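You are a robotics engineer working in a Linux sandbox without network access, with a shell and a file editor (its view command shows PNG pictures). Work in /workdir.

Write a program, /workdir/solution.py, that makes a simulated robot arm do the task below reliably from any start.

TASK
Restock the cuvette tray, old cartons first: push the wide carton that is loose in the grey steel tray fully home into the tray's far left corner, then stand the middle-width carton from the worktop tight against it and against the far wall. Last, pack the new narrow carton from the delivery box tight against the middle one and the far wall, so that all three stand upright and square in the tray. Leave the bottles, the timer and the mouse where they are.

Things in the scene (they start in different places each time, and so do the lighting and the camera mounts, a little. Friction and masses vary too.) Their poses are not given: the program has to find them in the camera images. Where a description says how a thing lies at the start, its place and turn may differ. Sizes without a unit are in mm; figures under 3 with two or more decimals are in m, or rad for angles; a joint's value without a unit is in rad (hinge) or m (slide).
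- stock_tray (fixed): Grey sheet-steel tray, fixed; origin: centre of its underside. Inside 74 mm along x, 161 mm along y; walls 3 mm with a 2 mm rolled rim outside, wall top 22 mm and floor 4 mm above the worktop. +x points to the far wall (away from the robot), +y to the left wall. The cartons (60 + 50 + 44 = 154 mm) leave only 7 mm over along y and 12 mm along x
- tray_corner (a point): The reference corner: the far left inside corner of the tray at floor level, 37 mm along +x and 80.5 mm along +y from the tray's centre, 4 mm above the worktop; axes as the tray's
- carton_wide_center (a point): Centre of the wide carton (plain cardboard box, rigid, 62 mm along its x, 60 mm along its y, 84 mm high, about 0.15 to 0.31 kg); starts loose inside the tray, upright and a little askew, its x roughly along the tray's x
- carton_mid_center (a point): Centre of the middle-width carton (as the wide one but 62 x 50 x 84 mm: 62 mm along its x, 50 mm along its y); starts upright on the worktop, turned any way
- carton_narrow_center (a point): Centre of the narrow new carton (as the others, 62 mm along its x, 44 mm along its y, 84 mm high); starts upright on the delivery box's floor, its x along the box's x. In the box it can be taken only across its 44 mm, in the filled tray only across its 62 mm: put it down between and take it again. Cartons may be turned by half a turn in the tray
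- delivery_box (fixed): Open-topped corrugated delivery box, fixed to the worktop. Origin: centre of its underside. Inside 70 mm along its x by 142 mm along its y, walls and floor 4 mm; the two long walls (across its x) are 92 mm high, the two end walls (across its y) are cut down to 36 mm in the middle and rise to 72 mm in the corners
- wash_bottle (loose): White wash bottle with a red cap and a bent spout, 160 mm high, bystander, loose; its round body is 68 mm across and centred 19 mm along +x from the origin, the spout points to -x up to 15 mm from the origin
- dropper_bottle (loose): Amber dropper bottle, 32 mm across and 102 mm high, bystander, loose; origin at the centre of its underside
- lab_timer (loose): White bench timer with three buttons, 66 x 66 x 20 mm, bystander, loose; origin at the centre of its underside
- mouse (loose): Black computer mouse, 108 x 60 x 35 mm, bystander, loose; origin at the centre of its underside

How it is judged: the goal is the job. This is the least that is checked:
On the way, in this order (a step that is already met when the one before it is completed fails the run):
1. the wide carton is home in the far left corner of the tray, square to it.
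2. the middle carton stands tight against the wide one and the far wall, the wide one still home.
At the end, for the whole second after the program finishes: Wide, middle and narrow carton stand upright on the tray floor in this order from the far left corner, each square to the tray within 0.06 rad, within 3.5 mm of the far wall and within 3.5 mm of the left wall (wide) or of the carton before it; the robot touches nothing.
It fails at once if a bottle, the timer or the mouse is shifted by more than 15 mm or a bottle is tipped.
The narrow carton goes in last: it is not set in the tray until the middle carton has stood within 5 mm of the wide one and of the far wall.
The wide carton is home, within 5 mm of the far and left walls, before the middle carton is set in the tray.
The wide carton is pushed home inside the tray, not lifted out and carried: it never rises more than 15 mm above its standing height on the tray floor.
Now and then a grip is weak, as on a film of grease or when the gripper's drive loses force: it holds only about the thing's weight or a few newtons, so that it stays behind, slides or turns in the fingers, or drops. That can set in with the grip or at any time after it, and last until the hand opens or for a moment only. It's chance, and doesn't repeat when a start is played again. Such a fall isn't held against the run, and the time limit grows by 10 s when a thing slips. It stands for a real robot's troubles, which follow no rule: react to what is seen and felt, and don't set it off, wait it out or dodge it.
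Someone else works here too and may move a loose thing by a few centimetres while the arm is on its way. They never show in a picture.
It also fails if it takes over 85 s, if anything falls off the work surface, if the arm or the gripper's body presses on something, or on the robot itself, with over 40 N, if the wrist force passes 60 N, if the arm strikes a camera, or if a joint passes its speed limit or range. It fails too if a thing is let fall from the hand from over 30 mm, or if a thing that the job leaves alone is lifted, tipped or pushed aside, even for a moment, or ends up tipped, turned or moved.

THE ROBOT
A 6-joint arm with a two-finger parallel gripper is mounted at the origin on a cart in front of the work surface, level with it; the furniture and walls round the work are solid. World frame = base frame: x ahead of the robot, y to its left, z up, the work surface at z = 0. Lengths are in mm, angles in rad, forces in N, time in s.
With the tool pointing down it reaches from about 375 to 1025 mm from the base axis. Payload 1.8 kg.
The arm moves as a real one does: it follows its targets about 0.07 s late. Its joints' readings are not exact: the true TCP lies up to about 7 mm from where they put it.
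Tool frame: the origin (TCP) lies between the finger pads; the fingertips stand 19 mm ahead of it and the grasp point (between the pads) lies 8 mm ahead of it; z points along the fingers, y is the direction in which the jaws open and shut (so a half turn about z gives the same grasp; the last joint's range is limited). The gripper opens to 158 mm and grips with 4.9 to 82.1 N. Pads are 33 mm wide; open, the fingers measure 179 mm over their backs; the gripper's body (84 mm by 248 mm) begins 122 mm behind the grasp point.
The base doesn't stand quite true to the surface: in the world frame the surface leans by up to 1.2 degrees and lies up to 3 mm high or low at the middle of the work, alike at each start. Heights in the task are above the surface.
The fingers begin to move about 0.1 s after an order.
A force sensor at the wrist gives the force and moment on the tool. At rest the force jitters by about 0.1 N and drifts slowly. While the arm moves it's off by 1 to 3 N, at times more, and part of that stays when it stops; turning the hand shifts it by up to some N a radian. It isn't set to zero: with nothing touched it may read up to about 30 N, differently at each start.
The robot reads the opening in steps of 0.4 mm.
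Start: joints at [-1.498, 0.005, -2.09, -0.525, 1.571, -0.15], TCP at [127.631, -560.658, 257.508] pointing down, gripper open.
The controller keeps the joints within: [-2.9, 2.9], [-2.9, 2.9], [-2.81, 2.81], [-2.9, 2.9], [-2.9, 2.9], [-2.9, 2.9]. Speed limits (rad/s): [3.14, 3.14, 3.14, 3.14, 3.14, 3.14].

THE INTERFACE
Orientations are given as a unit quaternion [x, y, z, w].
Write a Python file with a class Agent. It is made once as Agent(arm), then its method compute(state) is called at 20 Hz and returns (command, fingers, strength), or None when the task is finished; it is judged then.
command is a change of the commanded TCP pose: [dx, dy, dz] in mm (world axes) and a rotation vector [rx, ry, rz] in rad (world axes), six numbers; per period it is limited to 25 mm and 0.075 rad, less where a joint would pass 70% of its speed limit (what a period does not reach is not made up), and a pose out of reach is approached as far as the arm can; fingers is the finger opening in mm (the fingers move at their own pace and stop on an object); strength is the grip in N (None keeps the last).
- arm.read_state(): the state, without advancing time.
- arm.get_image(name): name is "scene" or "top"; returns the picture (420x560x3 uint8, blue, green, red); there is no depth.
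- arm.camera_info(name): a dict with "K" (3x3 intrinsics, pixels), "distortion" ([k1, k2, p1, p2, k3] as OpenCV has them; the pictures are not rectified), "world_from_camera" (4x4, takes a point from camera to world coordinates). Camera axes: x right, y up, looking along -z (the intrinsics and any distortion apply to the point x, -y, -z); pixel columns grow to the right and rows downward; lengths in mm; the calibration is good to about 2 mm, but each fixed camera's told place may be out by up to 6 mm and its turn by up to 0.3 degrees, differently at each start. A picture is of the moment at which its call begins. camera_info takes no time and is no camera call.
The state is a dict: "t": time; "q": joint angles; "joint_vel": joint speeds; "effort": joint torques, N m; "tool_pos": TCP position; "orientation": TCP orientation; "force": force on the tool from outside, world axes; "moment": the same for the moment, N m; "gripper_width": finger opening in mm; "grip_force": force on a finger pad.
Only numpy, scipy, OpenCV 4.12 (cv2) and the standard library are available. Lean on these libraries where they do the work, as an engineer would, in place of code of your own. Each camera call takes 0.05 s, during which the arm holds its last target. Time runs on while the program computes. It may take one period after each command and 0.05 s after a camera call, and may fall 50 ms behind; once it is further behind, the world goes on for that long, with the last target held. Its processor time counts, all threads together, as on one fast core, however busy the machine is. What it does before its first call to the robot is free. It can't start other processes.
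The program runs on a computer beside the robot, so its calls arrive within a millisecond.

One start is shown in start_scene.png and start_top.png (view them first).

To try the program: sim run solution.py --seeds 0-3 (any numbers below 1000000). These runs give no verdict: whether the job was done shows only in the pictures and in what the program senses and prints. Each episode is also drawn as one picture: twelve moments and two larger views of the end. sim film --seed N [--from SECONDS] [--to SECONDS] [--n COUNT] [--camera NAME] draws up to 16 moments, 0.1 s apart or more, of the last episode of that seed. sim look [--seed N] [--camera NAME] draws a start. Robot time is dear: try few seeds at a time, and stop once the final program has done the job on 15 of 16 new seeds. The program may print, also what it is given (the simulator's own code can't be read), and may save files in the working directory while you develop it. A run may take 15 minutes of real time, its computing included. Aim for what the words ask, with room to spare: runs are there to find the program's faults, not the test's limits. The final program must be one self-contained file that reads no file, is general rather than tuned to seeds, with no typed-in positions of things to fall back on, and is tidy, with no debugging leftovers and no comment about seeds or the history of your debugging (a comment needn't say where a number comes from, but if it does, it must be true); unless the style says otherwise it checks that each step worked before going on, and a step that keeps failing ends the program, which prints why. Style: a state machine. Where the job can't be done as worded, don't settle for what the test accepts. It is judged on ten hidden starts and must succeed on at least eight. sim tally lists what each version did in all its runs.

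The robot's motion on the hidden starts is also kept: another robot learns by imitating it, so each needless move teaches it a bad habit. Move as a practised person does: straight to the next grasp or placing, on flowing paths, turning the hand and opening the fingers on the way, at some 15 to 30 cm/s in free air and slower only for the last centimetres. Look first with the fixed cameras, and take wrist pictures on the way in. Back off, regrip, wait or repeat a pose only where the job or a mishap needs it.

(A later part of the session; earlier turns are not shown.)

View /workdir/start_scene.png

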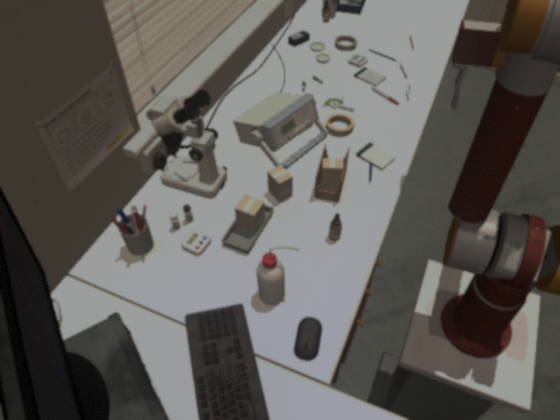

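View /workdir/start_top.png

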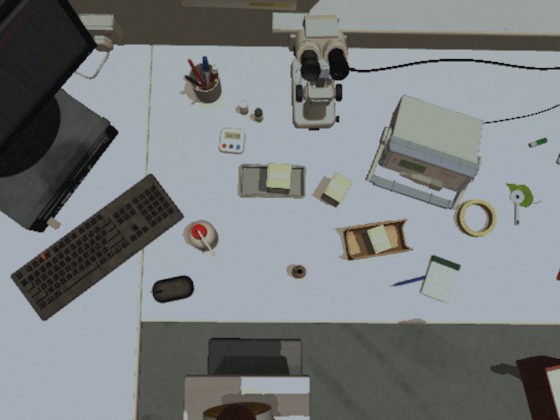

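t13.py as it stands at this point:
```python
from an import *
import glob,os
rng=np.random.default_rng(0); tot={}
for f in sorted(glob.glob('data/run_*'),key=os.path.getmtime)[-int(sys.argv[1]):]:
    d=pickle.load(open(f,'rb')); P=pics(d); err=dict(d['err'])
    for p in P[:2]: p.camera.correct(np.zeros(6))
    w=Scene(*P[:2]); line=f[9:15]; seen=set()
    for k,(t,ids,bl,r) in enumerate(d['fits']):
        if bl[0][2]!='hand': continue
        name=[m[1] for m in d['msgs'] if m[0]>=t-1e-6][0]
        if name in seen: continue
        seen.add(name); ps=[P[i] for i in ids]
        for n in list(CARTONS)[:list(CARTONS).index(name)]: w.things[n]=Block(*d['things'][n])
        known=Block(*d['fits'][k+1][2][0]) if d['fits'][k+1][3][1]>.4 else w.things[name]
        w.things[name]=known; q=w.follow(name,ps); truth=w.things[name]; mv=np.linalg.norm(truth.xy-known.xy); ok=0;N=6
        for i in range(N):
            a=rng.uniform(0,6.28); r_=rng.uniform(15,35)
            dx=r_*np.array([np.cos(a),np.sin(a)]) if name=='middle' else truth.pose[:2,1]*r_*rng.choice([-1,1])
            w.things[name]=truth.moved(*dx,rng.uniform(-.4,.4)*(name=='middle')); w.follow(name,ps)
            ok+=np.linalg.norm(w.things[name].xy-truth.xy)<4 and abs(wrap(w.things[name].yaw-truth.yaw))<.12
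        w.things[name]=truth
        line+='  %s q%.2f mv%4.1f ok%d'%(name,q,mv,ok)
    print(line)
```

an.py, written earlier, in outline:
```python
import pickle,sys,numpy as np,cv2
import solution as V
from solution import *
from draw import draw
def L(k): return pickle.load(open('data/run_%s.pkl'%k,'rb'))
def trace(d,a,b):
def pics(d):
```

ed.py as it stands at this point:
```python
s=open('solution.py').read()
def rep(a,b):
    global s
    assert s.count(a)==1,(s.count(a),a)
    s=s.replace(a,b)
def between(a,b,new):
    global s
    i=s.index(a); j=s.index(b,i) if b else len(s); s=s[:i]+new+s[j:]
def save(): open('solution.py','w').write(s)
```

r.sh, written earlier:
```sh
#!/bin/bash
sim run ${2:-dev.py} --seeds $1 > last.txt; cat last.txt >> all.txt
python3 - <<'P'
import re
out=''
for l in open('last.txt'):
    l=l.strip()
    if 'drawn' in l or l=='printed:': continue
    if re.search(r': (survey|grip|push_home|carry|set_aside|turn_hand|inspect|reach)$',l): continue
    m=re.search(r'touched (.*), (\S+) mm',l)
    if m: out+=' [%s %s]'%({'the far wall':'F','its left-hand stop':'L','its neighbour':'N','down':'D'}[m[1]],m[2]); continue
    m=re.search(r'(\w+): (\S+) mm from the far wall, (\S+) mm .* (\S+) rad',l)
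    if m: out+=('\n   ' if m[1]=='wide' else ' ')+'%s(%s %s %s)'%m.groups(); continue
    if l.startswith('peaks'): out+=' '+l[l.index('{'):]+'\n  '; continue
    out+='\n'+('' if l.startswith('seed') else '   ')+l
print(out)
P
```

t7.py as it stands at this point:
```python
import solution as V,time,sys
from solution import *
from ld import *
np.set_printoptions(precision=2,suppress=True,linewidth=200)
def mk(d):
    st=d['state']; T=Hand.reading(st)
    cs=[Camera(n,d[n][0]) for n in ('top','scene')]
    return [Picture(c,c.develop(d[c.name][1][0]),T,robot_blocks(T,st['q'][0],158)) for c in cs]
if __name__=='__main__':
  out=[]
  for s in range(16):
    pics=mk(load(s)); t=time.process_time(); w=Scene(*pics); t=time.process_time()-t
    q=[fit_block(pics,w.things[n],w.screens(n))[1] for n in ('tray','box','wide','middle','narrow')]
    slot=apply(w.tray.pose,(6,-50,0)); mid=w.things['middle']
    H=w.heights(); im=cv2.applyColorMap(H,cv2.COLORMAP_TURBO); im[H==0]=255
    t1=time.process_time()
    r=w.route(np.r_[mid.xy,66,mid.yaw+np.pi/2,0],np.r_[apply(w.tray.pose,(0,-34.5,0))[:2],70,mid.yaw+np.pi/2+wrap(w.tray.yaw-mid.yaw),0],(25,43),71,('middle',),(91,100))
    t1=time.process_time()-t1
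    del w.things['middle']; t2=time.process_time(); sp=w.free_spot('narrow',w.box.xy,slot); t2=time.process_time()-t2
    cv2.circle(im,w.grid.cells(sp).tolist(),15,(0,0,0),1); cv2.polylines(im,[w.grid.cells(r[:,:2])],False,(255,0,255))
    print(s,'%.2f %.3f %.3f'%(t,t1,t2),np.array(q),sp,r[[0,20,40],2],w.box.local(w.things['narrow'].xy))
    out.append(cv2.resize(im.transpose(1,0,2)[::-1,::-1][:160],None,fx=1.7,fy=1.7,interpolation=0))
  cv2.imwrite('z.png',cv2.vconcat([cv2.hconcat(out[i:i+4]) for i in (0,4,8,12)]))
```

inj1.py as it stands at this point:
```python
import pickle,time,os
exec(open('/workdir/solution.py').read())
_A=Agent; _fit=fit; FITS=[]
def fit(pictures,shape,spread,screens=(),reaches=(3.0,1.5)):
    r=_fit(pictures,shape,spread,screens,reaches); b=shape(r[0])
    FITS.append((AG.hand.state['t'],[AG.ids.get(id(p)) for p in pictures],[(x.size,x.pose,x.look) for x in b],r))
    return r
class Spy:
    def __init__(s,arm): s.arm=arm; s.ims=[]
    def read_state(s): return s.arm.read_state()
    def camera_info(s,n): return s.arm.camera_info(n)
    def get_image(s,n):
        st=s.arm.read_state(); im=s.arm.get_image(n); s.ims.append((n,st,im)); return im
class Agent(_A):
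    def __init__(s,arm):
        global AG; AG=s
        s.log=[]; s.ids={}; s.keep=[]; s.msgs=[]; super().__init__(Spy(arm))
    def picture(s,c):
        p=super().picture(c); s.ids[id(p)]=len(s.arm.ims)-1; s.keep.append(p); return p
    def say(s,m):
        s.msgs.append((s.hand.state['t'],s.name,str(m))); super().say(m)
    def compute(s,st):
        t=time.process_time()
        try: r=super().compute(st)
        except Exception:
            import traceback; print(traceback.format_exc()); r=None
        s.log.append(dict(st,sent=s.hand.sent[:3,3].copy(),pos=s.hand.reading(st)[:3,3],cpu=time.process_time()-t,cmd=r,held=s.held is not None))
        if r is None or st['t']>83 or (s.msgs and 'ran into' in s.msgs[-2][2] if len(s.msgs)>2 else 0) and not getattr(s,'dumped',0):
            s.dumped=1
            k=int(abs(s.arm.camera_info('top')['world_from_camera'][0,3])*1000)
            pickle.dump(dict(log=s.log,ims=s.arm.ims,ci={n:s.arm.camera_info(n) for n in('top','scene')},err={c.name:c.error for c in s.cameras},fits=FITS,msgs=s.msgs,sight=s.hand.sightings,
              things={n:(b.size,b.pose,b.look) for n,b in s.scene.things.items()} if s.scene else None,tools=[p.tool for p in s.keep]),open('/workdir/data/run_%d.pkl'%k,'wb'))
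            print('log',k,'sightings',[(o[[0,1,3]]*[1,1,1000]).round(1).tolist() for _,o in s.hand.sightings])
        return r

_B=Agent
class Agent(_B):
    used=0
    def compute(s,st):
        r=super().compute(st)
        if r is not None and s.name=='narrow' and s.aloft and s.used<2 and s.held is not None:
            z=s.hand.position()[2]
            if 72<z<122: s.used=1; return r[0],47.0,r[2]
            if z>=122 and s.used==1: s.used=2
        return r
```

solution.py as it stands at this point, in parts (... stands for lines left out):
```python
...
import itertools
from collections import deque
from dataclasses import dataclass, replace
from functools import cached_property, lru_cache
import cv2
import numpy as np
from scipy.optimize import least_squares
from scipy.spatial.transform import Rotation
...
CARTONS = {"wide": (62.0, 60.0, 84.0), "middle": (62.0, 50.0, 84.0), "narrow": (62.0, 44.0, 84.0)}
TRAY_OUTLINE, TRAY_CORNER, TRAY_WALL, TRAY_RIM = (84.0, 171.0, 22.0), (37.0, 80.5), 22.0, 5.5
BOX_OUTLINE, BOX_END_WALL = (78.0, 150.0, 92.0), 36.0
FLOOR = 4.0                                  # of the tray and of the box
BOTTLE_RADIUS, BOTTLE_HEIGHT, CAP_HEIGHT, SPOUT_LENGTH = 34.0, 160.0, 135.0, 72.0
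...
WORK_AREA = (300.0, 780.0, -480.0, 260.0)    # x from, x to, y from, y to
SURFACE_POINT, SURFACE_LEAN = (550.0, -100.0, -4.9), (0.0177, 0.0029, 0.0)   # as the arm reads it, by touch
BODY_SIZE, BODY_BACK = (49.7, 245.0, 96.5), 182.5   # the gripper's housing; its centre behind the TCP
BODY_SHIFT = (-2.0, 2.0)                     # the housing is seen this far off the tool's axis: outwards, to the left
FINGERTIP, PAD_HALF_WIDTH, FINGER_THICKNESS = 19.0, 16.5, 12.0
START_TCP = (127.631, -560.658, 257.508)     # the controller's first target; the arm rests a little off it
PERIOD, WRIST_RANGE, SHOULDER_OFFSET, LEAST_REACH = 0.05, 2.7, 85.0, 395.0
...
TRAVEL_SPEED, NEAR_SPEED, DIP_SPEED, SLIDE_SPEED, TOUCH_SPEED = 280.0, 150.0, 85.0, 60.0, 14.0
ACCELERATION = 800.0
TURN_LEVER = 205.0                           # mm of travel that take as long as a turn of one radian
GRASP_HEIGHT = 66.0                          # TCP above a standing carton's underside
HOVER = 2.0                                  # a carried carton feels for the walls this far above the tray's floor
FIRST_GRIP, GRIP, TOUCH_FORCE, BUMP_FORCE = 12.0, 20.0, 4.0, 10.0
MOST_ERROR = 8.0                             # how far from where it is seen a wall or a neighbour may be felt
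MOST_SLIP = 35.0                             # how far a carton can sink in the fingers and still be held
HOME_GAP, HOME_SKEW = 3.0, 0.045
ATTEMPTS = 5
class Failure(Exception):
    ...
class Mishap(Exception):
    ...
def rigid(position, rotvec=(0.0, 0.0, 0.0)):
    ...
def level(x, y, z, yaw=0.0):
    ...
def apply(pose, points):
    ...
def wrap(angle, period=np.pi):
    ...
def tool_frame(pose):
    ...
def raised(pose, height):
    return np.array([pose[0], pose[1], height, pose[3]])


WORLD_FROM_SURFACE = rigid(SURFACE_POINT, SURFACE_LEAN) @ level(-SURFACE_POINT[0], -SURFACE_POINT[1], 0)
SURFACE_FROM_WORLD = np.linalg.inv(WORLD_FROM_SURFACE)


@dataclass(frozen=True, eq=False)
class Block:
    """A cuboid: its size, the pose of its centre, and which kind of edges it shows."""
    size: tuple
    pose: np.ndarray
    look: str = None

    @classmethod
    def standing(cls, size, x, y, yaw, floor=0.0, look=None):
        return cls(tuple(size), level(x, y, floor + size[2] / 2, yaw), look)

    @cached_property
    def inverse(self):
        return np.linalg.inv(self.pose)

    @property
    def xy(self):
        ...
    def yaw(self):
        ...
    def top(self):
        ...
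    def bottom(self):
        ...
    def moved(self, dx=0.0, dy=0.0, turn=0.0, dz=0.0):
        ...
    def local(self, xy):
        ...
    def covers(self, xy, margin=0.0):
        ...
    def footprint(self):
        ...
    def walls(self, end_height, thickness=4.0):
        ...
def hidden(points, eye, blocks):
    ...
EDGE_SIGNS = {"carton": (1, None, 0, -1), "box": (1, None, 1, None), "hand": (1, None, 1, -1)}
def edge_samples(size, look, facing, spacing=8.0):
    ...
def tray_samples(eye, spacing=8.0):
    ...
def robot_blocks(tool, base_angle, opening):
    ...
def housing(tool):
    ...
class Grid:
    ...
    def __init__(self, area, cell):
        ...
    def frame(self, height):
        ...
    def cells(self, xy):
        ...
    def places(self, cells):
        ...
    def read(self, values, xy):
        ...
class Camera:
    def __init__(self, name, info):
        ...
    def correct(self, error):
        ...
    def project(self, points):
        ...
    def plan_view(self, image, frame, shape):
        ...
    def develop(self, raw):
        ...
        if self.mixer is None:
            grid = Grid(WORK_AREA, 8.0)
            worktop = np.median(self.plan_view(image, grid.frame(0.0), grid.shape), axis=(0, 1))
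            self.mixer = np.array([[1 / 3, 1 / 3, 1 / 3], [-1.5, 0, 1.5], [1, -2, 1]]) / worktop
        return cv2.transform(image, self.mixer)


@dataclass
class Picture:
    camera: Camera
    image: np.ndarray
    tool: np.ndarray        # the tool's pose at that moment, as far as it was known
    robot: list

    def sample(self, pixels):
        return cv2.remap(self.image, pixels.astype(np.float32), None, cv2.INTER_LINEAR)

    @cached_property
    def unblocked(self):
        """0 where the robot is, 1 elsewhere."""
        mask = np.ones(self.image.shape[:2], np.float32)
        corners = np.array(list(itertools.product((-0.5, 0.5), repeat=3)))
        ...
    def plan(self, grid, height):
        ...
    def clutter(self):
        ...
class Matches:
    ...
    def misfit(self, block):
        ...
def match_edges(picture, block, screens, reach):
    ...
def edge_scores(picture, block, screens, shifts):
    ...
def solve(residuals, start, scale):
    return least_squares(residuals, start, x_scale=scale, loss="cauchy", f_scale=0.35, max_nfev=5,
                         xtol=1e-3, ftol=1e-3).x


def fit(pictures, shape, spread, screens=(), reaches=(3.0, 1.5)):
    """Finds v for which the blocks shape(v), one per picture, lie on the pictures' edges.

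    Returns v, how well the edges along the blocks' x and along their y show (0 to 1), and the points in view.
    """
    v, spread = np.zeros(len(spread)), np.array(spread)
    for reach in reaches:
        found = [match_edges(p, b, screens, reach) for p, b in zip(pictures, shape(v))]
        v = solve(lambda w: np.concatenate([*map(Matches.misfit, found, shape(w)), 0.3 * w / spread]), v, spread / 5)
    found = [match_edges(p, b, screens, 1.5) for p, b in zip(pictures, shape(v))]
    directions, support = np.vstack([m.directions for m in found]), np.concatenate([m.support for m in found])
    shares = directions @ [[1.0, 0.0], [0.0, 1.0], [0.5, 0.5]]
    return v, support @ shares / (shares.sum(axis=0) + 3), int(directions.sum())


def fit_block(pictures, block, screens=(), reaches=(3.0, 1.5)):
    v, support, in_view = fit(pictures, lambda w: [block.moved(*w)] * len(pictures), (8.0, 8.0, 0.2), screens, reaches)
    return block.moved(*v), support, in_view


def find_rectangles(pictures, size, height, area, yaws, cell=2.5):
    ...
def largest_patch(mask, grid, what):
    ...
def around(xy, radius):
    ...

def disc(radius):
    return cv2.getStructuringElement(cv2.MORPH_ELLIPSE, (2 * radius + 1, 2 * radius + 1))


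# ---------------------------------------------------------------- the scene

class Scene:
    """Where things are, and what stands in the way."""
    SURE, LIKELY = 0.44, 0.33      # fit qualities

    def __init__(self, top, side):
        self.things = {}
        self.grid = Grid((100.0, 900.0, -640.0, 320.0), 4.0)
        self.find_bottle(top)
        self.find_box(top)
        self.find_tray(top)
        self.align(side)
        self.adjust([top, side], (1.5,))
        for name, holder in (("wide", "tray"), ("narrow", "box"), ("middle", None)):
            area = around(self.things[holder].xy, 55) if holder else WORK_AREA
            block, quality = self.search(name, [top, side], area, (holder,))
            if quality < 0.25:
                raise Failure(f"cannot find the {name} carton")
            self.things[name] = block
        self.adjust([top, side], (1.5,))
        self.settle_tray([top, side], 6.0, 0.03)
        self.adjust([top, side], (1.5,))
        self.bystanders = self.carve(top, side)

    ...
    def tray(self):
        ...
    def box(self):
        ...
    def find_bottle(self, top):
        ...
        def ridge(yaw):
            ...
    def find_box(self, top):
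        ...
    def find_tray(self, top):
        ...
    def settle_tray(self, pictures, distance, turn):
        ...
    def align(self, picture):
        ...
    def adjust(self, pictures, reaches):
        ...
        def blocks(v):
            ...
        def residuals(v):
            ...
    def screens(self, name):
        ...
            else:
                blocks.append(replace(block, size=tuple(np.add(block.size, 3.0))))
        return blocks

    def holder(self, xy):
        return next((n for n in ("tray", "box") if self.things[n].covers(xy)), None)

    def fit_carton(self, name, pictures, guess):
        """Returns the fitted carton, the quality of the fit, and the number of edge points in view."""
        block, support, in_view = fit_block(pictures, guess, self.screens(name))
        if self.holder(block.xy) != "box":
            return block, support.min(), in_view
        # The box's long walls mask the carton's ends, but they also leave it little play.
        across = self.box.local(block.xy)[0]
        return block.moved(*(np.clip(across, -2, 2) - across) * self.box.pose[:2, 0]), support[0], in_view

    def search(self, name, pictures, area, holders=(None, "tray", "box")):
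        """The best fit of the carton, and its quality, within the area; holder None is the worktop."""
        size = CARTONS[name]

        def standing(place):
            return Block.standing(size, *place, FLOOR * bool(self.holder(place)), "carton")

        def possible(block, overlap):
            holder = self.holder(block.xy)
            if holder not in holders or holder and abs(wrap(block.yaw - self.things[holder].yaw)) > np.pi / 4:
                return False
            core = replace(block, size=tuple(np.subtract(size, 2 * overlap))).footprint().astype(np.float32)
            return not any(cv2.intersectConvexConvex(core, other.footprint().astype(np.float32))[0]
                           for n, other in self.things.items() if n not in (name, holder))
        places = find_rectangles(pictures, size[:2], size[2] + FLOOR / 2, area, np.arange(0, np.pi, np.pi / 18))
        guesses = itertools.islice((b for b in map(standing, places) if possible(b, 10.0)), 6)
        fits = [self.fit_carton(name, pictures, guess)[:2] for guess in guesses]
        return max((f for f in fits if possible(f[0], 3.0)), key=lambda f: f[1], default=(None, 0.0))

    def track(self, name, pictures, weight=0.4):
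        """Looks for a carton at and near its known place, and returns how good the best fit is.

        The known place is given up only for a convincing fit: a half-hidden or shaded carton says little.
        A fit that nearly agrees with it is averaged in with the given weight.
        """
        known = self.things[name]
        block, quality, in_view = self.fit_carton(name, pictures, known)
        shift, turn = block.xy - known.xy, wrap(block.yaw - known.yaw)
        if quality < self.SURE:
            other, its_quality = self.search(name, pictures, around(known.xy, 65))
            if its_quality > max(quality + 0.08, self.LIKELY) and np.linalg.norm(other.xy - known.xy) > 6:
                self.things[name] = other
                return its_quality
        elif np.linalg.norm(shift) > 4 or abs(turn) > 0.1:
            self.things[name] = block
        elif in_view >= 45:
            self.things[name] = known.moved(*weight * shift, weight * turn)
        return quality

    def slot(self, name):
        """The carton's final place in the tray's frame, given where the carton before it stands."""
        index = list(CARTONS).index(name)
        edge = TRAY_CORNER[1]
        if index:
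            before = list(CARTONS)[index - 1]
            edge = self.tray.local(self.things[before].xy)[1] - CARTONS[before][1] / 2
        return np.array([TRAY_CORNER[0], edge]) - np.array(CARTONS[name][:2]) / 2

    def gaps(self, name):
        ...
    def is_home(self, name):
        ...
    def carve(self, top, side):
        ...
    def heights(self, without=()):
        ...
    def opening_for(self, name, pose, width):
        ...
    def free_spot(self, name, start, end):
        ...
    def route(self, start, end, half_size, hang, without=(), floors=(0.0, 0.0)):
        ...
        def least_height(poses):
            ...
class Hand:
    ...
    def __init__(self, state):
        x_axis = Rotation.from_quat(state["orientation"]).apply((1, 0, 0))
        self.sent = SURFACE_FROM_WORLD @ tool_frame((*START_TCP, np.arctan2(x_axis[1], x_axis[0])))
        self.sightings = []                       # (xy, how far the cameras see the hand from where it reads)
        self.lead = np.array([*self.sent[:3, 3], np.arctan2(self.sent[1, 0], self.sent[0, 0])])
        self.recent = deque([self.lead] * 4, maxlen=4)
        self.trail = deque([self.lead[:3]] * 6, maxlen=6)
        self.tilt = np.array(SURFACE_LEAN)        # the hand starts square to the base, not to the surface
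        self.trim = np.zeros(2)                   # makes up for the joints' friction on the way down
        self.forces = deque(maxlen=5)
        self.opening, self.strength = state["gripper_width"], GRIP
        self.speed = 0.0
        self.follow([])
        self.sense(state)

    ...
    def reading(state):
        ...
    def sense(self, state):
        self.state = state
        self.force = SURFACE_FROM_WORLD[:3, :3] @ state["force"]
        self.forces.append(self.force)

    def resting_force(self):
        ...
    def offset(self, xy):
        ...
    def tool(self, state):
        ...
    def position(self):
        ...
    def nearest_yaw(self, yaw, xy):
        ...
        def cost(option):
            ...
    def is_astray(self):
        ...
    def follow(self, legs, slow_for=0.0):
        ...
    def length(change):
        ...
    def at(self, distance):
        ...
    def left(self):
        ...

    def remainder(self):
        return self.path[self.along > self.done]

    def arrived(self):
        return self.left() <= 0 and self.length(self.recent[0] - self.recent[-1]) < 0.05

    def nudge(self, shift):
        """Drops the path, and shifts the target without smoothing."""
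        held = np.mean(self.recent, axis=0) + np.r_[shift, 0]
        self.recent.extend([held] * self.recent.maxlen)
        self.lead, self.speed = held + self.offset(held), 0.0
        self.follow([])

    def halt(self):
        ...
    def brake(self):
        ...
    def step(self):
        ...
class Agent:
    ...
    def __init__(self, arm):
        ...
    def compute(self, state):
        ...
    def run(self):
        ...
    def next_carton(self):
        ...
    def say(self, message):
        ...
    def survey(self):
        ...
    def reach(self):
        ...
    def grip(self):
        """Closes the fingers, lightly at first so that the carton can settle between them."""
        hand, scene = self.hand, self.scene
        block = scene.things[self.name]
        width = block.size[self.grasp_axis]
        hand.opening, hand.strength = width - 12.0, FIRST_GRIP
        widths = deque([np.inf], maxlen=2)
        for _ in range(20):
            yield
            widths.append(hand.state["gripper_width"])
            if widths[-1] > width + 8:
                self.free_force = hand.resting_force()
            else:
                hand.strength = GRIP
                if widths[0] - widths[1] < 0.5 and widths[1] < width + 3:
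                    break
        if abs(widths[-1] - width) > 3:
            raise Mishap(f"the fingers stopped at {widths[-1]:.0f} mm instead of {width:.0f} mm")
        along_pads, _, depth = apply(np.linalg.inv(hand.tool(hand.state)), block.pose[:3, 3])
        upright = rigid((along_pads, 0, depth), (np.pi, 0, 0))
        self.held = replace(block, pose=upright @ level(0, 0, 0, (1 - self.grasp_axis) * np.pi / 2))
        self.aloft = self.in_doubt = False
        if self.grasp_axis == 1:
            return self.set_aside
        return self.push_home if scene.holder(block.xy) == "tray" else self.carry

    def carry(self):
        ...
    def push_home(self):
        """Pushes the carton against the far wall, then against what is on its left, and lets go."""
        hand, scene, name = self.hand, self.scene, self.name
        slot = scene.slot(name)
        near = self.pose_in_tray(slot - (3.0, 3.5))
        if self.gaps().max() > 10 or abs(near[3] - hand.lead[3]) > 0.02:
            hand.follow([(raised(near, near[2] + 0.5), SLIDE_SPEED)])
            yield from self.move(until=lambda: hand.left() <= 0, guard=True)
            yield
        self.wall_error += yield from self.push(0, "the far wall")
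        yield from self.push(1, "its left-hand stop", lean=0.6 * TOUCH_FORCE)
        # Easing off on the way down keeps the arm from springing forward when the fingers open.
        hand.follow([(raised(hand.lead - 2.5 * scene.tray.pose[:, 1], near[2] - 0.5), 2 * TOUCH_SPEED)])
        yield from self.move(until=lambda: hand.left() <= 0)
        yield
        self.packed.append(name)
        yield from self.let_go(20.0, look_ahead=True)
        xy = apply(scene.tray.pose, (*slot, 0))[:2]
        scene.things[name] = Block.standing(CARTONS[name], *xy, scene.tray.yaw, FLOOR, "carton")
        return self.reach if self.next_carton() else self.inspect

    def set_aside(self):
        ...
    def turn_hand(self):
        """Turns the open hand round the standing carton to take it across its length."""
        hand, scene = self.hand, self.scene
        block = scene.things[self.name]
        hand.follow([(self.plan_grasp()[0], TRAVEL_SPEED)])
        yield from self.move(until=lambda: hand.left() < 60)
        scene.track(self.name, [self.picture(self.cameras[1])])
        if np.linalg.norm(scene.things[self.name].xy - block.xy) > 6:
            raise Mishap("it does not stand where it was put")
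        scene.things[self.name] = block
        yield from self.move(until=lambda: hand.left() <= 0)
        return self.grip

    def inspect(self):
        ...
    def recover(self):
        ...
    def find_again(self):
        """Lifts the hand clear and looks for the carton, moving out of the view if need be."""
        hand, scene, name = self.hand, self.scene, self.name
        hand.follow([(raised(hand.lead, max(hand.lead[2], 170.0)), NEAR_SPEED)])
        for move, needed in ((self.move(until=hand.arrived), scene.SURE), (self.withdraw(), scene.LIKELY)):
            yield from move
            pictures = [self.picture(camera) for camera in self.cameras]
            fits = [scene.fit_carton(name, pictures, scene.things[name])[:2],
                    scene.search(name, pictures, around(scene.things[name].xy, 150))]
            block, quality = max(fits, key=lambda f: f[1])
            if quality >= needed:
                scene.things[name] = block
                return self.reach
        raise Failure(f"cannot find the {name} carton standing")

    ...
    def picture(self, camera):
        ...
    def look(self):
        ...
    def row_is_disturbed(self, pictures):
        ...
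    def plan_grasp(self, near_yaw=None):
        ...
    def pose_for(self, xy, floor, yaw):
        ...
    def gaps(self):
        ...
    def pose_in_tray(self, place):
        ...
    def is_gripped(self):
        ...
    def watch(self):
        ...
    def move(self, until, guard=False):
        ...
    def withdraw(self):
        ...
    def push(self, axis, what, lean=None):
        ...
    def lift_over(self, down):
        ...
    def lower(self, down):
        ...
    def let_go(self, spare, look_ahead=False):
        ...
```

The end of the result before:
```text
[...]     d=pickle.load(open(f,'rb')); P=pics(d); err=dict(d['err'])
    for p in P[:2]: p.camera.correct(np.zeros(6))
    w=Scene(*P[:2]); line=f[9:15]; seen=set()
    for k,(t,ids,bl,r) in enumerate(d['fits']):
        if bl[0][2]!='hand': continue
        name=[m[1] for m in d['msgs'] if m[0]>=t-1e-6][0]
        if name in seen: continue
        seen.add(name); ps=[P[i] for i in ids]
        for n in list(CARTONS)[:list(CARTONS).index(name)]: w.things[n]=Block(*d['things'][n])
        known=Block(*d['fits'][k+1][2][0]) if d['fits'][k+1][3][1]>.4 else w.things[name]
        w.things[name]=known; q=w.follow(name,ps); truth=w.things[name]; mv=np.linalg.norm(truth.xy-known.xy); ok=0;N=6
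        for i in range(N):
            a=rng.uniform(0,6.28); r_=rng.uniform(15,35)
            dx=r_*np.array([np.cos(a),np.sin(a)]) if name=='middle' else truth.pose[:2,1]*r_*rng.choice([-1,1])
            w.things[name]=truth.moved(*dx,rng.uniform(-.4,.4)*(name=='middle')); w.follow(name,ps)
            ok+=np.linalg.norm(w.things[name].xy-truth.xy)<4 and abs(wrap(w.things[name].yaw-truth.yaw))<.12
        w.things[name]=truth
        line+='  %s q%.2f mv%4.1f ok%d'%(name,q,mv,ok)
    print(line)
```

```bash
cd /workdir && sed -i "s/w.screens(n))\[1\] for/w.screens(n))[1].min() for/; s/mid.yaw+np.pi\/2,0\]/mid.yaw+np.pi\/2]/; s/wrap(w.tray.yaw-mid.yaw),0\]/wrap(w.tray.yaw-mid.yaw)]/" t7.py && sed -i "s/w.follow(/w.track(/g; s/\[3\]\[1\]>.4/[3][1].min()>.4/" t13.py && python3 t7.py && python3 t13.py 14
```

```text
0 1.33 0.003 0.015 [0.52 0.72 0.61 0.51 0.52] [ 544. -124.] [121.   181.94 172.  ] [  1.39 -12.56]
1 1.42 0.003 0.013 [0.36 0.54 0.56 0.64 0.43] [576. -56.] [208.   205.75 172.  ] [0.06 9.11]
2 1.34 0.015 0.014 [0.42 0.69 0.6  0.62 0.46] [508. -96.] [121.   173.38 172.  ] [0.38 5.55]
3 1.25 0.015 0.002 [0.51 0.75 0.57 0.62 0.6 ] [ 392. -140.] [172.   188.41 172.  ] [0.01 3.  ]
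4 1.36 0.003 0.014 [0.49 0.72 0.6  0.7  0.52] [ 600. -164.] [121.   179.47 172.  ] [0.1  8.74]
5 1.37 0.013 0.002 [0.59 0.74 0.67 0.69 0.6 ] [ 516. -148.] [121.  179.6 172. ] [-0.41 13.71]
6 1.34 0.015 0.002 [0.46 0.71 0.63 0.64 0.57] [ 516. -108.] [121.   181.94 172.  ] [ 0.52 12.49]
7 1.33 0.015 0.002 [0.53 0.69 0.57 0.64 0.62] [ 592. -192.] [208.   205.75 172.  ] [-0.69 -0.95]
8 1.42 0.015 0.002 [0.5  0.74 0.61 0.63 0.54] [ 536. -168.] [ 91.   175.72 172.  ] [-0.76 -8.44]
9 1.35 0.015 0.004 [0.41 0.65 0.59 0.64 0.59] [ 520. -184.] [208.  230.5 208. ] [0.17 8.69]
10 1.36 0.015 0.014 [0.37 0.56 0.54 0.59 0.51] [ 568. -172.] [121.   179.19 172.  ] [-0.44  7.4 ]
11 1.23 0.014 0.002 [0.46 0.73 0.48 0.56 0.53] [ 564. -132.] [208.  230.5 208. ] [ 0.14 -4.92]
12 1.21 0.015 0.002 [0.54 0.73 0.61 0.67 0.62] [ 540. -256.] [ 91.   195.06 172.  ] [-0.59 -7.93]
13 1.32 0.015 0.014 [0.46 0.5  0.57 0.6  0.38] [580. -68.] [121.   181.94 172.  ] [ 0.2  -9.69]
14 1.32 0.013 0.002 [0.46 0.5  0.5  0.63 0.53] [ 644. -100.] [208.   205.75 172.  ] [0.12 7.13]
15 1.37 0.015 0.014 [0.56 0.66 0.64 0.6  0.58] [528. -12.] [121.   181.94 172.  ] [-0.41 12.38]
399763  wide q0.58 mv 0.0 ok6  middle q0.64 mv 0.0 ok6  narrow q0.51 mv 0.0 ok6
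390859  wide q0.53 mv 0.0 ok6  middle q0.57 mv 0.0 ok6  narrow q0.35 mv 0.0 ok0
416707  wide q0.52 mv 0.0 ok6  middle q0.57 mv 0.0 ok6  narrow q0.64 mv 0.0 ok6
416898  wide q0.54 mv 0.0 ok6  middle q0.56 mv 0.0 ok6  narrow q0.45 mv 0.0 ok3
404594  wide q0.40 mv 0.0 ok6  middle q0.57 mv 0.0 ok6  narrow q0.44 mv 0.0 ok6
392914  wide q0.47 mv 0.0 ok6  middle q0.53 mv 0.0 ok6  narrow q0.43 mv 0.0 ok6
391742  wide q0.36 mv 0.0 ok5  middle q0.53 mv 0.0 ok6  narrow q0.41 mv 0.0 ok6
389586  wide q0.51 mv 0.1 ok6  middle q0.60 mv22.2 ok6  narrow q0.45 mv 0.0 ok6
389437  wide q0.59 mv 0.0 ok6  middle q0.60 mv 0.0 ok6  narrow q0.41 mv 0.0 ok1
395505  wide q0.54 mv 0.0 ok6  middle q0.61 mv 0.0 ok6  narrow q0.46 mv 0.0 ok6
396572  wide q0.54 mv 0.0 ok6  middle q0.60 mv 0.0 ok6  narrow q0.46 mv 0.0 ok6
412665  wide q0.53 mv 0.0 ok6  middle q0.60 mv 0.0 ok6  narrow q0.44 mv 0.0 ok6
386496  wide q0.44 mv 0.0 ok6  middle q0.48 mv 0.1 ok6  narrow q0.58 mv 0.0 ok6
415751  wide q0.44 mv 0.0 ok6  middle q0.57 mv 0.8 ok6  narrow q0.43 mv 0.0 ok0
```

```bash
cd /workdir && python3 - <<'E'
s=open('dev.py').read()
# hand grips 20 mm higher than it believes, once per listed (carton, axis): as if the carton had sunk in the fingers
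open('inj2.py','w').write(s+'''
_B=Agent
class Agent(_B):
    todo={('middle',0):20.0,('narrow',0):12.0}
    def grip(s):
        d=s.todo.pop((s.name,s.grasp_axis),0)
        if d:
            s.hand.follow([(raised(s.hand.lead,s.hand.lead[2]+d),60.)]); yield from s.move(until=s.hand.arrived)
            for _ in range(3): yield
        r=yield from super().grip()
        if d:
            p=s.held.pose.copy(); p[2,3]-=d; s.held=replace(s.held,pose=p); print('INJECTED',d)
        return r
''')
E
./r.sh 13 inj1.py; ./r.sh 19 inj2.py
```

```text

seed 13: ran (46.23 s, 0.73 s of it while the program computed) {'wrist_N': 21.27, 'joint_speed': 0.43}; upsets: ['carton_mid was moved 32 mm at 2.8 s']
   [F -0.0] [L -0.1] [F -0.6] [L -2.7]
   19.3 s  narrow: it slipped out of the fingers
   19.3 s  narrow: recover
   19.6 s  narrow: find_again [D -0.1]
   29.1 s  narrow: it does not stand where it was put
   29.1 s  narrow: recover
   29.6 s  narrow: find_again [N -3.1] [F -0.2] [L -3.6]
   37.9 s  narrow: the narrow carton is not home: gaps 1.6 and 1.9 mm, skew -0.056 [F +0.4] [L +2.5]
   wide(0.3 0.0 -0.001) middle(0.1 -0.0 -0.005) narrow(-0.0 0.9 0.016)
   log 415751 sightings [[10.5, 0.7, -14.2], [7.9, 3.4, -14.5], [7.3, -4.0, -18.3], [5.8, -6.6, -15.2], [9.7, 0.1, -16.1], [9.8, 0.1, -13.9]]
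   1 run

seed 19: ran (44.37 s, 0.52 s of it while the program computed) {'wrist_N': 38.32, 'joint_speed': 0.47}
   [F +0.2] [L +0.2]
   INJECTED 20.0
   13.2 s  middle: the hand ran into something
   13.2 s  middle: recover [D +19.3]
   15.9 s  middle: find_again [F +0.1] [L -1.6] [D -0.0]
   INJECTED 12.0
   31.9 s  narrow: the hand ran into something
   31.9 s  narrow: recover [D +12.0]
   34.6 s  narrow: find_again [N -2.0] [F -0.2] [L -2.1]
   wide(0.3 0.2 -0.005) middle(-0.2 -0.1 0.008) narrow(-0.2 -0.2 0.003)
   log 397007 sightings [[3.6, 1.1, -11.3], [5.7, 1.2, -16.1], [4.7, 2.7, -13.8], [4.1, 2.8, -3.8], [4.6, 1.8, -7.4]]
   1 run
```

```bash
cd /workdir && python3 an.py 415751 f 19 38 | awk '{print}' | cut -c1-170; python3 - <<'E'
from an import *
d=L(415751)
print([(round(m[0],1),m[2]) for m in d['msgs'] if m[0]>17])
print([(round(r['t'],1),round(r['gripper_width'],1)) for r in d['log'][::6] if r['held'] and r['t']>17])
print(Block(*d['things']['box']).yaw,Block(*d['things']['tray']).yaw)
E
```

```text
19.59 [12, 13] (62.0, 44.0, 84.0) [ 499.6 -372.9   46. ] yaw -2.66 [-2.794, 1.14, 0.062] q [0.43, 0.41] 52
19.59 [12, 13] (62.0, 44.0, 84.0) [ 461.4 -243.    42. ] yaw 0.54 [-0.805, 0.656, 0.012] q [0.13, 0.22] 92
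19.59 [12, 13] (62.0, 44.0, 84.0) [ 499.4 -373.1   46. ] yaw 0.48 [-4.279, 2.462, -0.043] q [0.43, 0.43] 52
19.59 [12, 13] (62.0, 44.0, 84.0) [ 638.6 -237.6   42. ] yaw 1.88 [-0.106, 1.263, -0.042] q [0.07, 0.12] 23
19.59 [12, 13] (62.0, 44.0, 84.0) [ 457.3 -255.7   42. ] yaw 1.98 [-0.663, -1.664, 0.06] q [0.16, 0.17] 92
19.59 [12, 13] (62.0, 44.0, 84.0) [ 449.5 -254.5   42. ] yaw 0.38 [2.41, -4.714, 0.028] q [0.2, 0.15] 86
19.59 [12, 13] (62.0, 44.0, 84.0) [ 465.3 -244.9   42. ] yaw 0.97 [-0.69, -1.171, 0.098] q [0.14, 0.21] 92
20.99 [14, 15] (62.0, 44.0, 84.0) [ 498.9 -373.5   46. ] yaw -2.70 [-3.563, 0.548, 0.029] q [0.55, 0.39] 80
20.99 [14, 15] (62.0, 44.0, 84.0) [ 498.7 -373.6   46. ] yaw 0.44 [0.716, 1.289, 0.092] q [0.55, 0.38] 80
20.99 [14, 15] (62.0, 44.0, 84.0) [ 513.9 -366.8   46. ] yaw 0.34 [-2.798, 1.25, -0.013] q [0.45, 0.33] 84
20.99 [14, 15] (62.0, 44.0, 84.0) [ 481.3 -314.8   46. ] yaw 0.37 [0.849, -2.727, 0.02] q [0.29, 0.36] 62
20.99 [14, 15] (62.0, 44.0, 84.0) [ 499.  -373.4   46. ] yaw 0.45 [0.34, 1.716, -0.244] q [0.55, 0.39] 79
20.99 [14, 15] (62.0, 44.0, 84.0) [ 524.3 -413.5   46. ] yaw 0.33 [0.681, 2.65, -0.02] q [0.13, 0.33] 60
20.99 [14, 15] (62.0, 44.0, 84.0) [ 545.5 -505.1   42. ] yaw -0.11 [0.358, 0.919, -0.111] q [0.28, 0.23] 81
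22.44 [16, 17] (49.7, 245.0, 96.5) [ 453.3 -394.6  363. ] yaw -2.69 [-1.563, -2.644, 0.003, -5.065] q [0.58, 0.6] 100
22.44 [16, 17] (62.0, 44.0, 84.0) [ 498.9 -373.9   46. ] yaw 0.43 [-0.048, -0.568, -0.02] q [0.39, 0.31] 80
22.44 [16, 17] (62.0, 44.0, 84.0) [ 514.  -366.9   46. ] yaw 0.39 [-1.027, 0.919, 0.043] q [0.36, 0.28] 84
22.44 [16, 17] (62.0, 44.0, 84.0) [ 495.6 -375.5   46. ] yaw 0.43 [-0.72, 0.359, -0.09] q [0.41, 0.21] 63
22.44 [16, 17] (62.0, 44.0, 84.0) [ 522.6 -414.6   46. ] yaw 0.17 [-1.636, 0.504, -0.183] q [0.15, 0.27] 79
22.44 [16, 17] (62.0, 44.0, 84.0) [ 468.8 -315.5   46. ] yaw 0.48 [-2.784, -1.01, 0.127] q [0.29, 0.33] 79
22.44 [16, 17] (62.0, 44.0, 84.0) [ 525.9 -420.9   46. ] yaw -0.02 [-0.794, -3.051, -0.023] q [0.23, 0.24] 75
22.44 [16, 17] (62.0, 44.0, 84.0) [ 495.6 -375.2   46. ] yaw 0.42 [-1.262, 0.906, 0.245] q [0.4, 0.21] 63
22.44 [16, 17] (62.0, 60.0, 84.0) [666.9  92.5  46. ] yaw 0.10 [0.012, -0.076, -0.0] q [0.61, 0.64] 63
22.44 [16, 17] (62.0, 50.0, 84.0) [672.5  37.8  46. ] yaw 0.10 [-0.045, -0.115, -0.004] q [0.58, 0.63] 67
29.14 [18] (62.0, 44.0, 84.0) [584.3 -63.   42. ] yaw 0.17 [7.233, -0.259, 0.073] q [0.47, 0.49] 53
30.64 [19, 20] (62.0, 44.0, 84.0) [584.5 -63.   42. ] yaw 0.17 [0.207, 0.002, -0.001] q [0.51, 0.52] 56
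30.64 [19, 20] (62.0, 44.0, 84.0) [495.3   4.7  42. ] yaw 0.27 [-1.273, 7.8, 0.091] q [0.24, 0.27] 56
30.64 [19, 20] (62.0, 44.0, 84.0) [723.4  81.4  42. ] yaw 1.62 [-1.436, 1.414, -0.13] q [0.28, 0.09] 52
30.64 [19, 20] (62.0, 44.0, 84.0) [732.   87.6  42. ] yaw 0.06 [-0.036, 2.64, 0.06] q [0.13, 0.26] 60
30.64 [19, 20] (62.0, 44.0, 84.0) [ 581.3 -180.1   42. ] yaw 1.57 [7.54, 0.234, -0.001] q [0.13, 0.11] 56
30.64 [19, 20] (62.0, 44.0, 84.0) [ 600.1 -117.7   42. ] yaw 0.16 [5.332, 1.958, -0.185] q [0.21, 0.23] 76
30.64 [19, 20] (62.0, 44.0, 84.0) [ 598.5 -107.2   42. ] yaw 0.09 [1.475, 2.845, 0.086] q [0.13, 0.23] 71
31.04 [21, 22] (49.7, 245.0, 96.5) [574.4 -59.8 353.2] yaw -1.36 [-0.092, -1.245, -0.002, 0.677] q [0.53, 0.65] 100
31.04 [21, 22] (62.0, 44.0, 84.0) [584.4 -63.   42. ] yaw 0.18 [-0.069, 0.039, 0.006] q [0.5, 0.53] 56
31.04 [21, 22] (62.0, 60.0, 84.0) [666.9  92.6  46. ] yaw 0.10 [-0.02, 0.08, 0.0] q [0.61, 0.65] 63
31.04 [21, 22] (62.0, 50.0, 84.0) [672.3  37.9  46. ] yaw 0.09 [-0.111, 0.068, -0.007] q [0.51, 0.59] 60
37.94 [23, 24] (62.0, 60.0, 84.0) [666.9  92.6  46. ] yaw 0.10 [0.025, -0.014, -0.004] q [0.61, 0.65] 63
37.94 [23, 24] (62.0, 50.0, 84.0) [671.8  37.9  46. ] yaw 0.09 [-0.513, -0.045, -0.002] q [0.0, 0.65] 36
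37.94 [23, 24] (62.0, 50.0, 84.0) [671.7  39.5  46. ] yaw 0.08 [-0.932, -0.902, 0.084] q [0.32, 0.59] 55
37.94 [23, 24] (62.0, 50.0, 84.0) [672.3  34.6  46. ] yaw 0.10 [0.175, -2.385, -0.253] q [0.3, 0.65] 50
37.94 [23, 24] (62.0, 50.0, 84.0) [651.7  39.4  46. ] yaw -0.05 [-0.925, -0.972, -0.046] q [0.26, 0.29] 63
37.94 [23, 24] (62.0, 50.0, 84.0) [725.8  78.7  42. ] yaw 1.65 [-0.337, -1.637, -0.095] q [0.16, 0.1] 65
37.94 [23, 24] (62.0, 50.0, 84.0) [732.2  85.6  42. ] yaw 0.03 [-0.405, 0.191, 0.031] q [0.15, 0.29] 64
37.94 [23, 24] (62.0, 50.0, 84.0) [694.  37.  46.] yaw 0.09 [-1.062, -3.361, 0.087] q [0.18, 0.23] 53
37.94 [23, 24] (62.0, 44.0, 84.0) [675.7 -10.9  46. ] yaw 0.04 [-1.383, -2.057, -0.056] q [0.52, 0.61] 68
[(18.0, 'grip'), (18.3, 'set_aside'), (19.3, 'it slipped out of the fingers'), (19.3, 'recover'), (19.6, 'find_again'), (21.0, 'reach'), (23.3, 'grip'), (23.6, 'set_aside'), (27.7, 'touched down, -0.1 mm from where it was expected'), (28.0, 'turn_hand'), (29.1, 'it does not stand where it was put'), (29.1, 'recover'), (29.6, 'find_again'), (30.6, 'reach'), (31.9, 'grip'), (32.3, 'carry'), (34.2, 'touched its neighbour, -3.1 mm from where it was expected'), (34.8, 'push_home'), (35.2, 'touched the far wall, -0.2 mm from where it was expected'), (35.7, 'touched its left-hand stop, -3.6 mm from where it was expected'), (36.1, 'inspect'), (37.9, 'the narrow carton is not home: gaps 1.6 and 1.9 mm, skew -0.056'), (37.9, 'reach'), (40.5, 'grip'), (40.8, 'push_home'), (41.6, 'touched the far wall, +0.4 mm from where it was expected'), (42.6, 'touched its left-hand stop, +2.5 mm from where it was expected'), (42.9, 'inspect')]
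[(18.3, 43.9), (18.6, 43.9), (18.9, 46.8), (19.2, 47.2), (23.7, 43.9), (24.0, 43.9), (24.3, 43.9), (24.6, 43.9), (24.9, 43.9), (25.2, 43.9), (25.5, 43.9), (25.8, 43.9), (26.1, 43.9), (26.4, 43.9), (26.7, 43.9), (27.0, 43.9), (27.3, 43.9), (27.6, 43.9), (32.3, 63.0), (32.6, 63.0), (32.9, 63.0), (33.2, 63.0), (33.5, 63.0), (33.8, 63.0), (34.1, 63.0), (34.4, 63.0), (34.7, 63.0), (35.0, 63.0), (35.3, 63.0), (35.6, 63.0), (41.0, 61.9), (41.3, 61.9), (41.6, 61.9), (41.9, 61.9), (42.2, 61.9), (42.5, 61.9)]
0.417264554384703 0.09893183365089105
```

```bash
cd /workdir && cat > t25.py <<'E'
from an import *
import glob,os
for f in sorted(glob.glob('data/run_*.pkl'),key=os.path.getmtime)[-15:]:
    d=pickle.load(open(f,'rb')); lg=d['log']; tray=Block(*d['things']['tray']); R=tray.pose[:3,:3]; print(f[9:15],end=' ')
    T=np.array([r['t'] for r in lg])
    for t,nm,m in d['msgs']:
        if 'touched the far' not in m: continue
        i=np.argmin(abs(T-t)); F=np.array([r['force'] for r in lg[i-8:i+2]])@R; M=np.array([r['moment'][2] for r in lg[i-8:i+2]])*1e3
        F0=np.median(F[:4],axis=0); M0=np.median(M[:4]); Fp=F[-2:].mean(0)-F0; Mp=M[-2:].mean()-M0
        sk=[wrap(Block(*bl[0]).yaw-tray.yaw) for tt,ids,bl,r in d['fits'] if tt>t+.5 and tuple(bl[0][0])==CARTONS[nm] and np.min(r[1])>.44 and tray.covers(Block(*bl[0]).xy)]
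        print('%s w%.1f Fx%+.1f Mz%+4d y%+3d skew%s |'%(nm[0],lg[i]['gripper_width'],Fp[0],Mp,(31*Fp[1]-Mp)/Fp[0],'%+3d'%(1e3*sk[0]) if sk else ' ? '),end=' ')
    print()
E
python3 t25.py
```

```text
399763 w w61.9 Fx-10.4 Mz-142 y -7 skew+12 | m w61.9 Fx-6.7 Mz -95 y-12 skew +2 | n w61.9 Fx-6.2 Mz -76 y-16 skew +0 | 
390859 w w61.9 Fx-12.5 Mz+202 y+11 skew+18 | m w61.9 Fx-7.3 Mz-108 y-17 skew+14 | n w61.9 Fx-6.5 Mz+114 y +3 skew +4 | 
416707 w w61.9 Fx-11.7 Mz +83 y +6 skew -1 | m w61.9 Fx-8.6 Mz +69 y +6 skew -3 | n w61.9 Fx-11.9 Mz -53 y -6 skew ?  | 
416898 w w61.9 Fx-10.1 Mz+124 y -1 skew+11 | m w61.9 Fx-6.6 Mz+190 y+26 skew+20 | n w61.9 Fx-6.8 Mz+158 y+20 skew ?  | 
404594 w w61.9 Fx-11.5 Mz+137 y+13 skew -3 | m w62.3 Fx-8.9 Mz+213 y+27 skew-26 | n w61.9 Fx-3.9 Mz -42 y-25 skew ?  | 
392914 w w61.9 Fx-14.9 Mz-129 y -8 skew +0 | m w61.9 Fx-6.1 Mz+125 y+21 skew ?  | n w61.9 Fx-6.4 Mz -50 y-15 skew ?  | 
391742 w w61.9 Fx-8.9 Mz-177 y-30 skew +0 | m w61.9 Fx-9.7 Mz  -8 y -1 skew +1 | n w61.9 Fx-9.0 Mz -68 y-19 skew +2 | 
389586 w w62.3 Fx-6.8 Mz+209 y+20 skew-11 | m w61.9 Fx-6.9 Mz -77 y-14 skew +7 | n w61.9 Fx-5.9 Mz+152 y +6 skew +9 | 
389437 w w61.9 Fx-7.3 Mz+150 y+23 skew +4 | m w63.0 Fx-4.8 Mz+118 y+31 skew-22 | n w61.9 Fx-4.9 Mz -49 y-21 skew-10 | 
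395505 w w61.9 Fx-9.2 Mz -60 y -3 skew -1 | m w61.9 Fx-4.6 Mz +98 y+23 skew +2 | n w61.9 Fx-4.4 Mz +30 y +0 skew +5 | 
396572 w w61.9 Fx-5.0 Mz -39 y -9 skew +1 | w w61.9 Fx-8.5 Mz-181 y-29 skew +8 | m w62.3 Fx-5.3 Mz -78 y-19 skew+23 | n w61.9 Fx-2.8 Mz -43 y-33 skew+13 | 
412665 w w61.9 Fx-12.1 Mz-167 y-20 skew+13 | m w61.9 Fx-4.9 Mz+107 y+19 skew +0 | n w61.9 Fx-5.8 Mz -31 y-22 skew+13 | 
386496 w w61.9 Fx-9.1 Mz-152 y -6 skew -2 | m w61.9 Fx-5.7 Mz -86 y-15 skew +6 | n w61.9 Fx-6.2 Mz -44 y -9 skew +4 | 
415751 w w61.9 Fx-7.7 Mz-107 y-16 skew+38 | m w61.9 Fx-8.4 Mz -46 y -6 skew +5 | n w63.0 Fx-6.2 Mz+102 y +5 skew-55 | n w61.9 Fx-8.5 Mz+139 y+15 skew+16 | 
397007 w w61.9 Fx-8.0 Mz-109 y -4 skew +0 | m w61.9 Fx-5.8 Mz +75 y+16 skew +8 | n w61.9 Fx-6.4 Mz +80 y +7 skew +2 |
```

```bash
cd /workdir && cat > e32.py <<'E'
from ed import *
rep("""    Returns v, how well the edges along the blocks' x and along their y show (0 to 1), and the points in view.""",
    """    Returns v, how well the edges along the blocks' x and along their y show (0 to 1), and how fully the top
    camera has them in view (0 to 1).""")
rep("""    return v, support @ shares / (shares.sum(axis=0) + 3), int(directions.sum())""",
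"""    from_above = sum(m.directions.sum() for m in found if m.camera.name == "top")
    return v, support @ shares / (shares.sum(axis=0) + 3), np.clip((from_above - 8) / 16, 0, 1)""")
rep("""    v, support, in_view = fit(pictures, lambda w: [block.moved(*w)] * len(pictures), (8.0, 8.0, 0.2), screens, reaches)
    return block.moved(*v), support, in_view""",
"""    v, support, view = fit(pictures, lambda w: [block.moved(*w)] * len(pictures), (8.0, 8.0, 0.2), screens, reaches)
    return block.moved(*v), support, view""")
between("    def fit_carton(self","    def search(self",'''    def fit_carton(self, name, pictures, guess):
        block, support, view = fit_block(pictures, guess, self.screens(name))
        if self.holder(block.xy) != "box":
            return Find(block, support.min(), view)
        # The box's long walls mask the carton's ends, but they also leave it little play.
        across = self.box.local(block.xy)[0]
        return Find(block.moved(*(np.clip(across, -2, 2) - across) * self.box.pose[:2, 0]), support[0], view)

''')
rep("The best fit of the carton, and its quality, within the area; holder None is the worktop.","The best fit of the carton within the area. The holder None stands for the worktop.")
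rep("""        fits = [self.fit_carton(name, pictures, guess)[:2] for guess in guesses]
        return max((f for f in fits if possible(f[0], 3.0)), key=lambda f: f[1], default=(None, 0.0))
""","""        finds = [self.fit_carton(name, pictures, guess) for guess in guesses]
        return max((f for f in finds if possible(f.block, 3.0)), key=lambda f: f.quality, default=Find())
""")
between("    def track(self","    def slot(self",'''    def track(self, name, pictures, radius=65.0, weight=0.4, needed=SURE):
        """Looks for a carton at and near its known place, and returns how good the best fit is.

        The known pose is given up only for a convincing fit: a half-hidden or shaded carton says little.
        Small differences count with the given weight, and only if seen from above, where they show truly.
        """
        known = self.things[name]
        find = self.fit_carton(name, pictures, known)
        if find.quality < self.SURE:
            other = self.search(name, pictures, around(known.xy, radius))
            if other.quality > find.quality + 0.08 and np.linalg.norm(other.block.xy - known.xy) > 6:
                find, needed = other, min(needed, self.LIKELY)
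        if find.quality >= needed:
            shift, turn = find.block.xy - known.xy, wrap(find.block.yaw - known.yaw)
            shift *= 1.0 if np.linalg.norm(shift) > 4 else weight * find.view
            turn *= 1.0 if abs(turn) > 0.1 else weight * find.view
            self.things[name] = known.moved(*shift, turn, find.block.bottom - known.bottom)
        return find.quality

''')
rep('''class Scene:
    """Where''','''@dataclass
class Find:
    """A carton fitted to the pictures, how well it fits, and how fully it is seen from above."""
    block: Block = None
    quality: float = 0.0
    view: float = 0.0


class Scene:
    """Where''')
rep("""            block, quality = self.search(name, [top, side], area, (holder,))
            if quality < 0.25:
                raise Failure(f"cannot find the {name} carton")
            self.things[name] = block
""","""            find = self.search(name, [top, side], area, (holder,))
            if find.quality < 0.25:
                raise Failure(f"cannot find the {name} carton")
            self.things[name] = find.block
""")
rep("""            fits = [scene.fit_carton(name, pictures, scene.things[name])[:2],
                    scene.search(name, pictures, around(scene.things[name].xy, 150))]
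            block, quality = max(fits, key=lambda f: f[1])
            if quality >= needed:
                scene.things[name] = block
                return self.reach
""","""            if scene.track(name, pictures, radius=150.0, weight=1.0, needed=needed) >= needed:
                return self.reach
""")
rep("""        if np.linalg.norm(scene.things[self.name].xy - block.xy) > 6:
            raise Mishap("it does not stand where it was put")
        scene.things[self.name] = block
""","""        if np.linalg.norm(scene.things[self.name].xy - put.xy) > 11 or abs(scene.things[self.name].yaw - put.yaw) > 0.2:
            raise Mishap("it does not stand where it was put")
        hand.follow([(self.plan_grasp()[0], TRAVEL_SPEED)])
""")
rep("""        block = scene.things[self.name]
        hand.follow([(self.plan_grasp()[0], TRAVEL_SPEED)])""","""        put = scene.things[self.name]
        hand.follow([(self.plan_grasp()[0], TRAVEL_SPEED)])""")
rep("abs(scene.things[self.name].yaw - put.yaw) > 0.2","abs(wrap(scene.things[self.name].yaw - put.yaw)) > 0.2")
# squaring by the wall's twist
rep("""        self.forces = deque(maxlen=5)
""","""        self.forces = deque(maxlen=5)
        self.twists = deque(maxlen=8)             # moments about the upright
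""")
rep("""        self.forces.append(self.force)
""","""        self.forces.append(self.force)
        self.twists.append(state["moment"][2])
""")
rep("def nudge(self, shift):","def nudge(self, shift, turn=0.0):")
rep("np.r_[shift, 0]","np.r_[shift, turn]")
rep("""        self.wall_error += yield from self.push(0, "the far wall")
""","""        self.wall_error += yield from self.push(0, "the far wall")
        askew = (hand.state["gripper_width"] - self.held.size[0]) / (1.6 * PAD_HALF_WIDTH)
        if askew > 0.01:
            # A carton askew in the fingers holds them further apart; the wall twists it the way it must turn.
            yield
            hand.nudge(np.zeros(3), np.copysign(askew, hand.twists[-1] - np.median(hand.twists)))
""")
save()
E
python3 e32.py; python3 t13.py 14 | tail -14
```

```text
390859  wide q0.53 mv 0.0 ok6  middle q0.57 mv 0.0 ok6  narrow q0.35 mv 0.0 ok0
416707  wide q0.52 mv 0.0 ok6  middle q0.57 mv 0.0 ok6  narrow q0.64 mv 0.0 ok6
416898  wide q0.54 mv 0.0 ok6  middle q0.56 mv 0.0 ok6  narrow q0.45 mv 0.0 ok3
404594  wide q0.40 mv 0.0 ok6  middle q0.57 mv 0.0 ok6  narrow q0.44 mv 0.0 ok6
392914  wide q0.47 mv 0.0 ok6  middle q0.53 mv 0.0 ok6  narrow q0.43 mv 0.0 ok6
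391742  wide q0.36 mv 0.0 ok6  middle q0.53 mv 0.0 ok6  narrow q0.41 mv 0.0 ok6
389586  wide q0.51 mv 0.0 ok6  middle q0.60 mv22.2 ok6  narrow q0.45 mv 0.0 ok6
389437  wide q0.59 mv 0.0 ok6  middle q0.60 mv 0.0 ok6  narrow q0.41 mv 0.0 ok1
395505  wide q0.54 mv 0.0 ok6  middle q0.61 mv 0.0 ok6  narrow q0.46 mv 0.0 ok6
396572  wide q0.54 mv 0.0 ok6  middle q0.60 mv 0.0 ok6  narrow q0.46 mv 0.0 ok6
412665  wide q0.53 mv 0.0 ok6  middle q0.60 mv 0.0 ok6  narrow q0.44 mv 0.0 ok6
386496  wide q0.44 mv 0.0 ok6  middle q0.48 mv 0.1 ok6  narrow q0.58 mv 0.0 ok6
415751  wide q0.44 mv 0.0 ok6  middle q0.55 mv 0.0 ok6  narrow q0.49 mv 0.0 ok0
397007  wide q0.52 mv 0.0 ok6  middle q0.50 mv 0.0 ok6  narrow q0.49 mv 0.0 ok6
```

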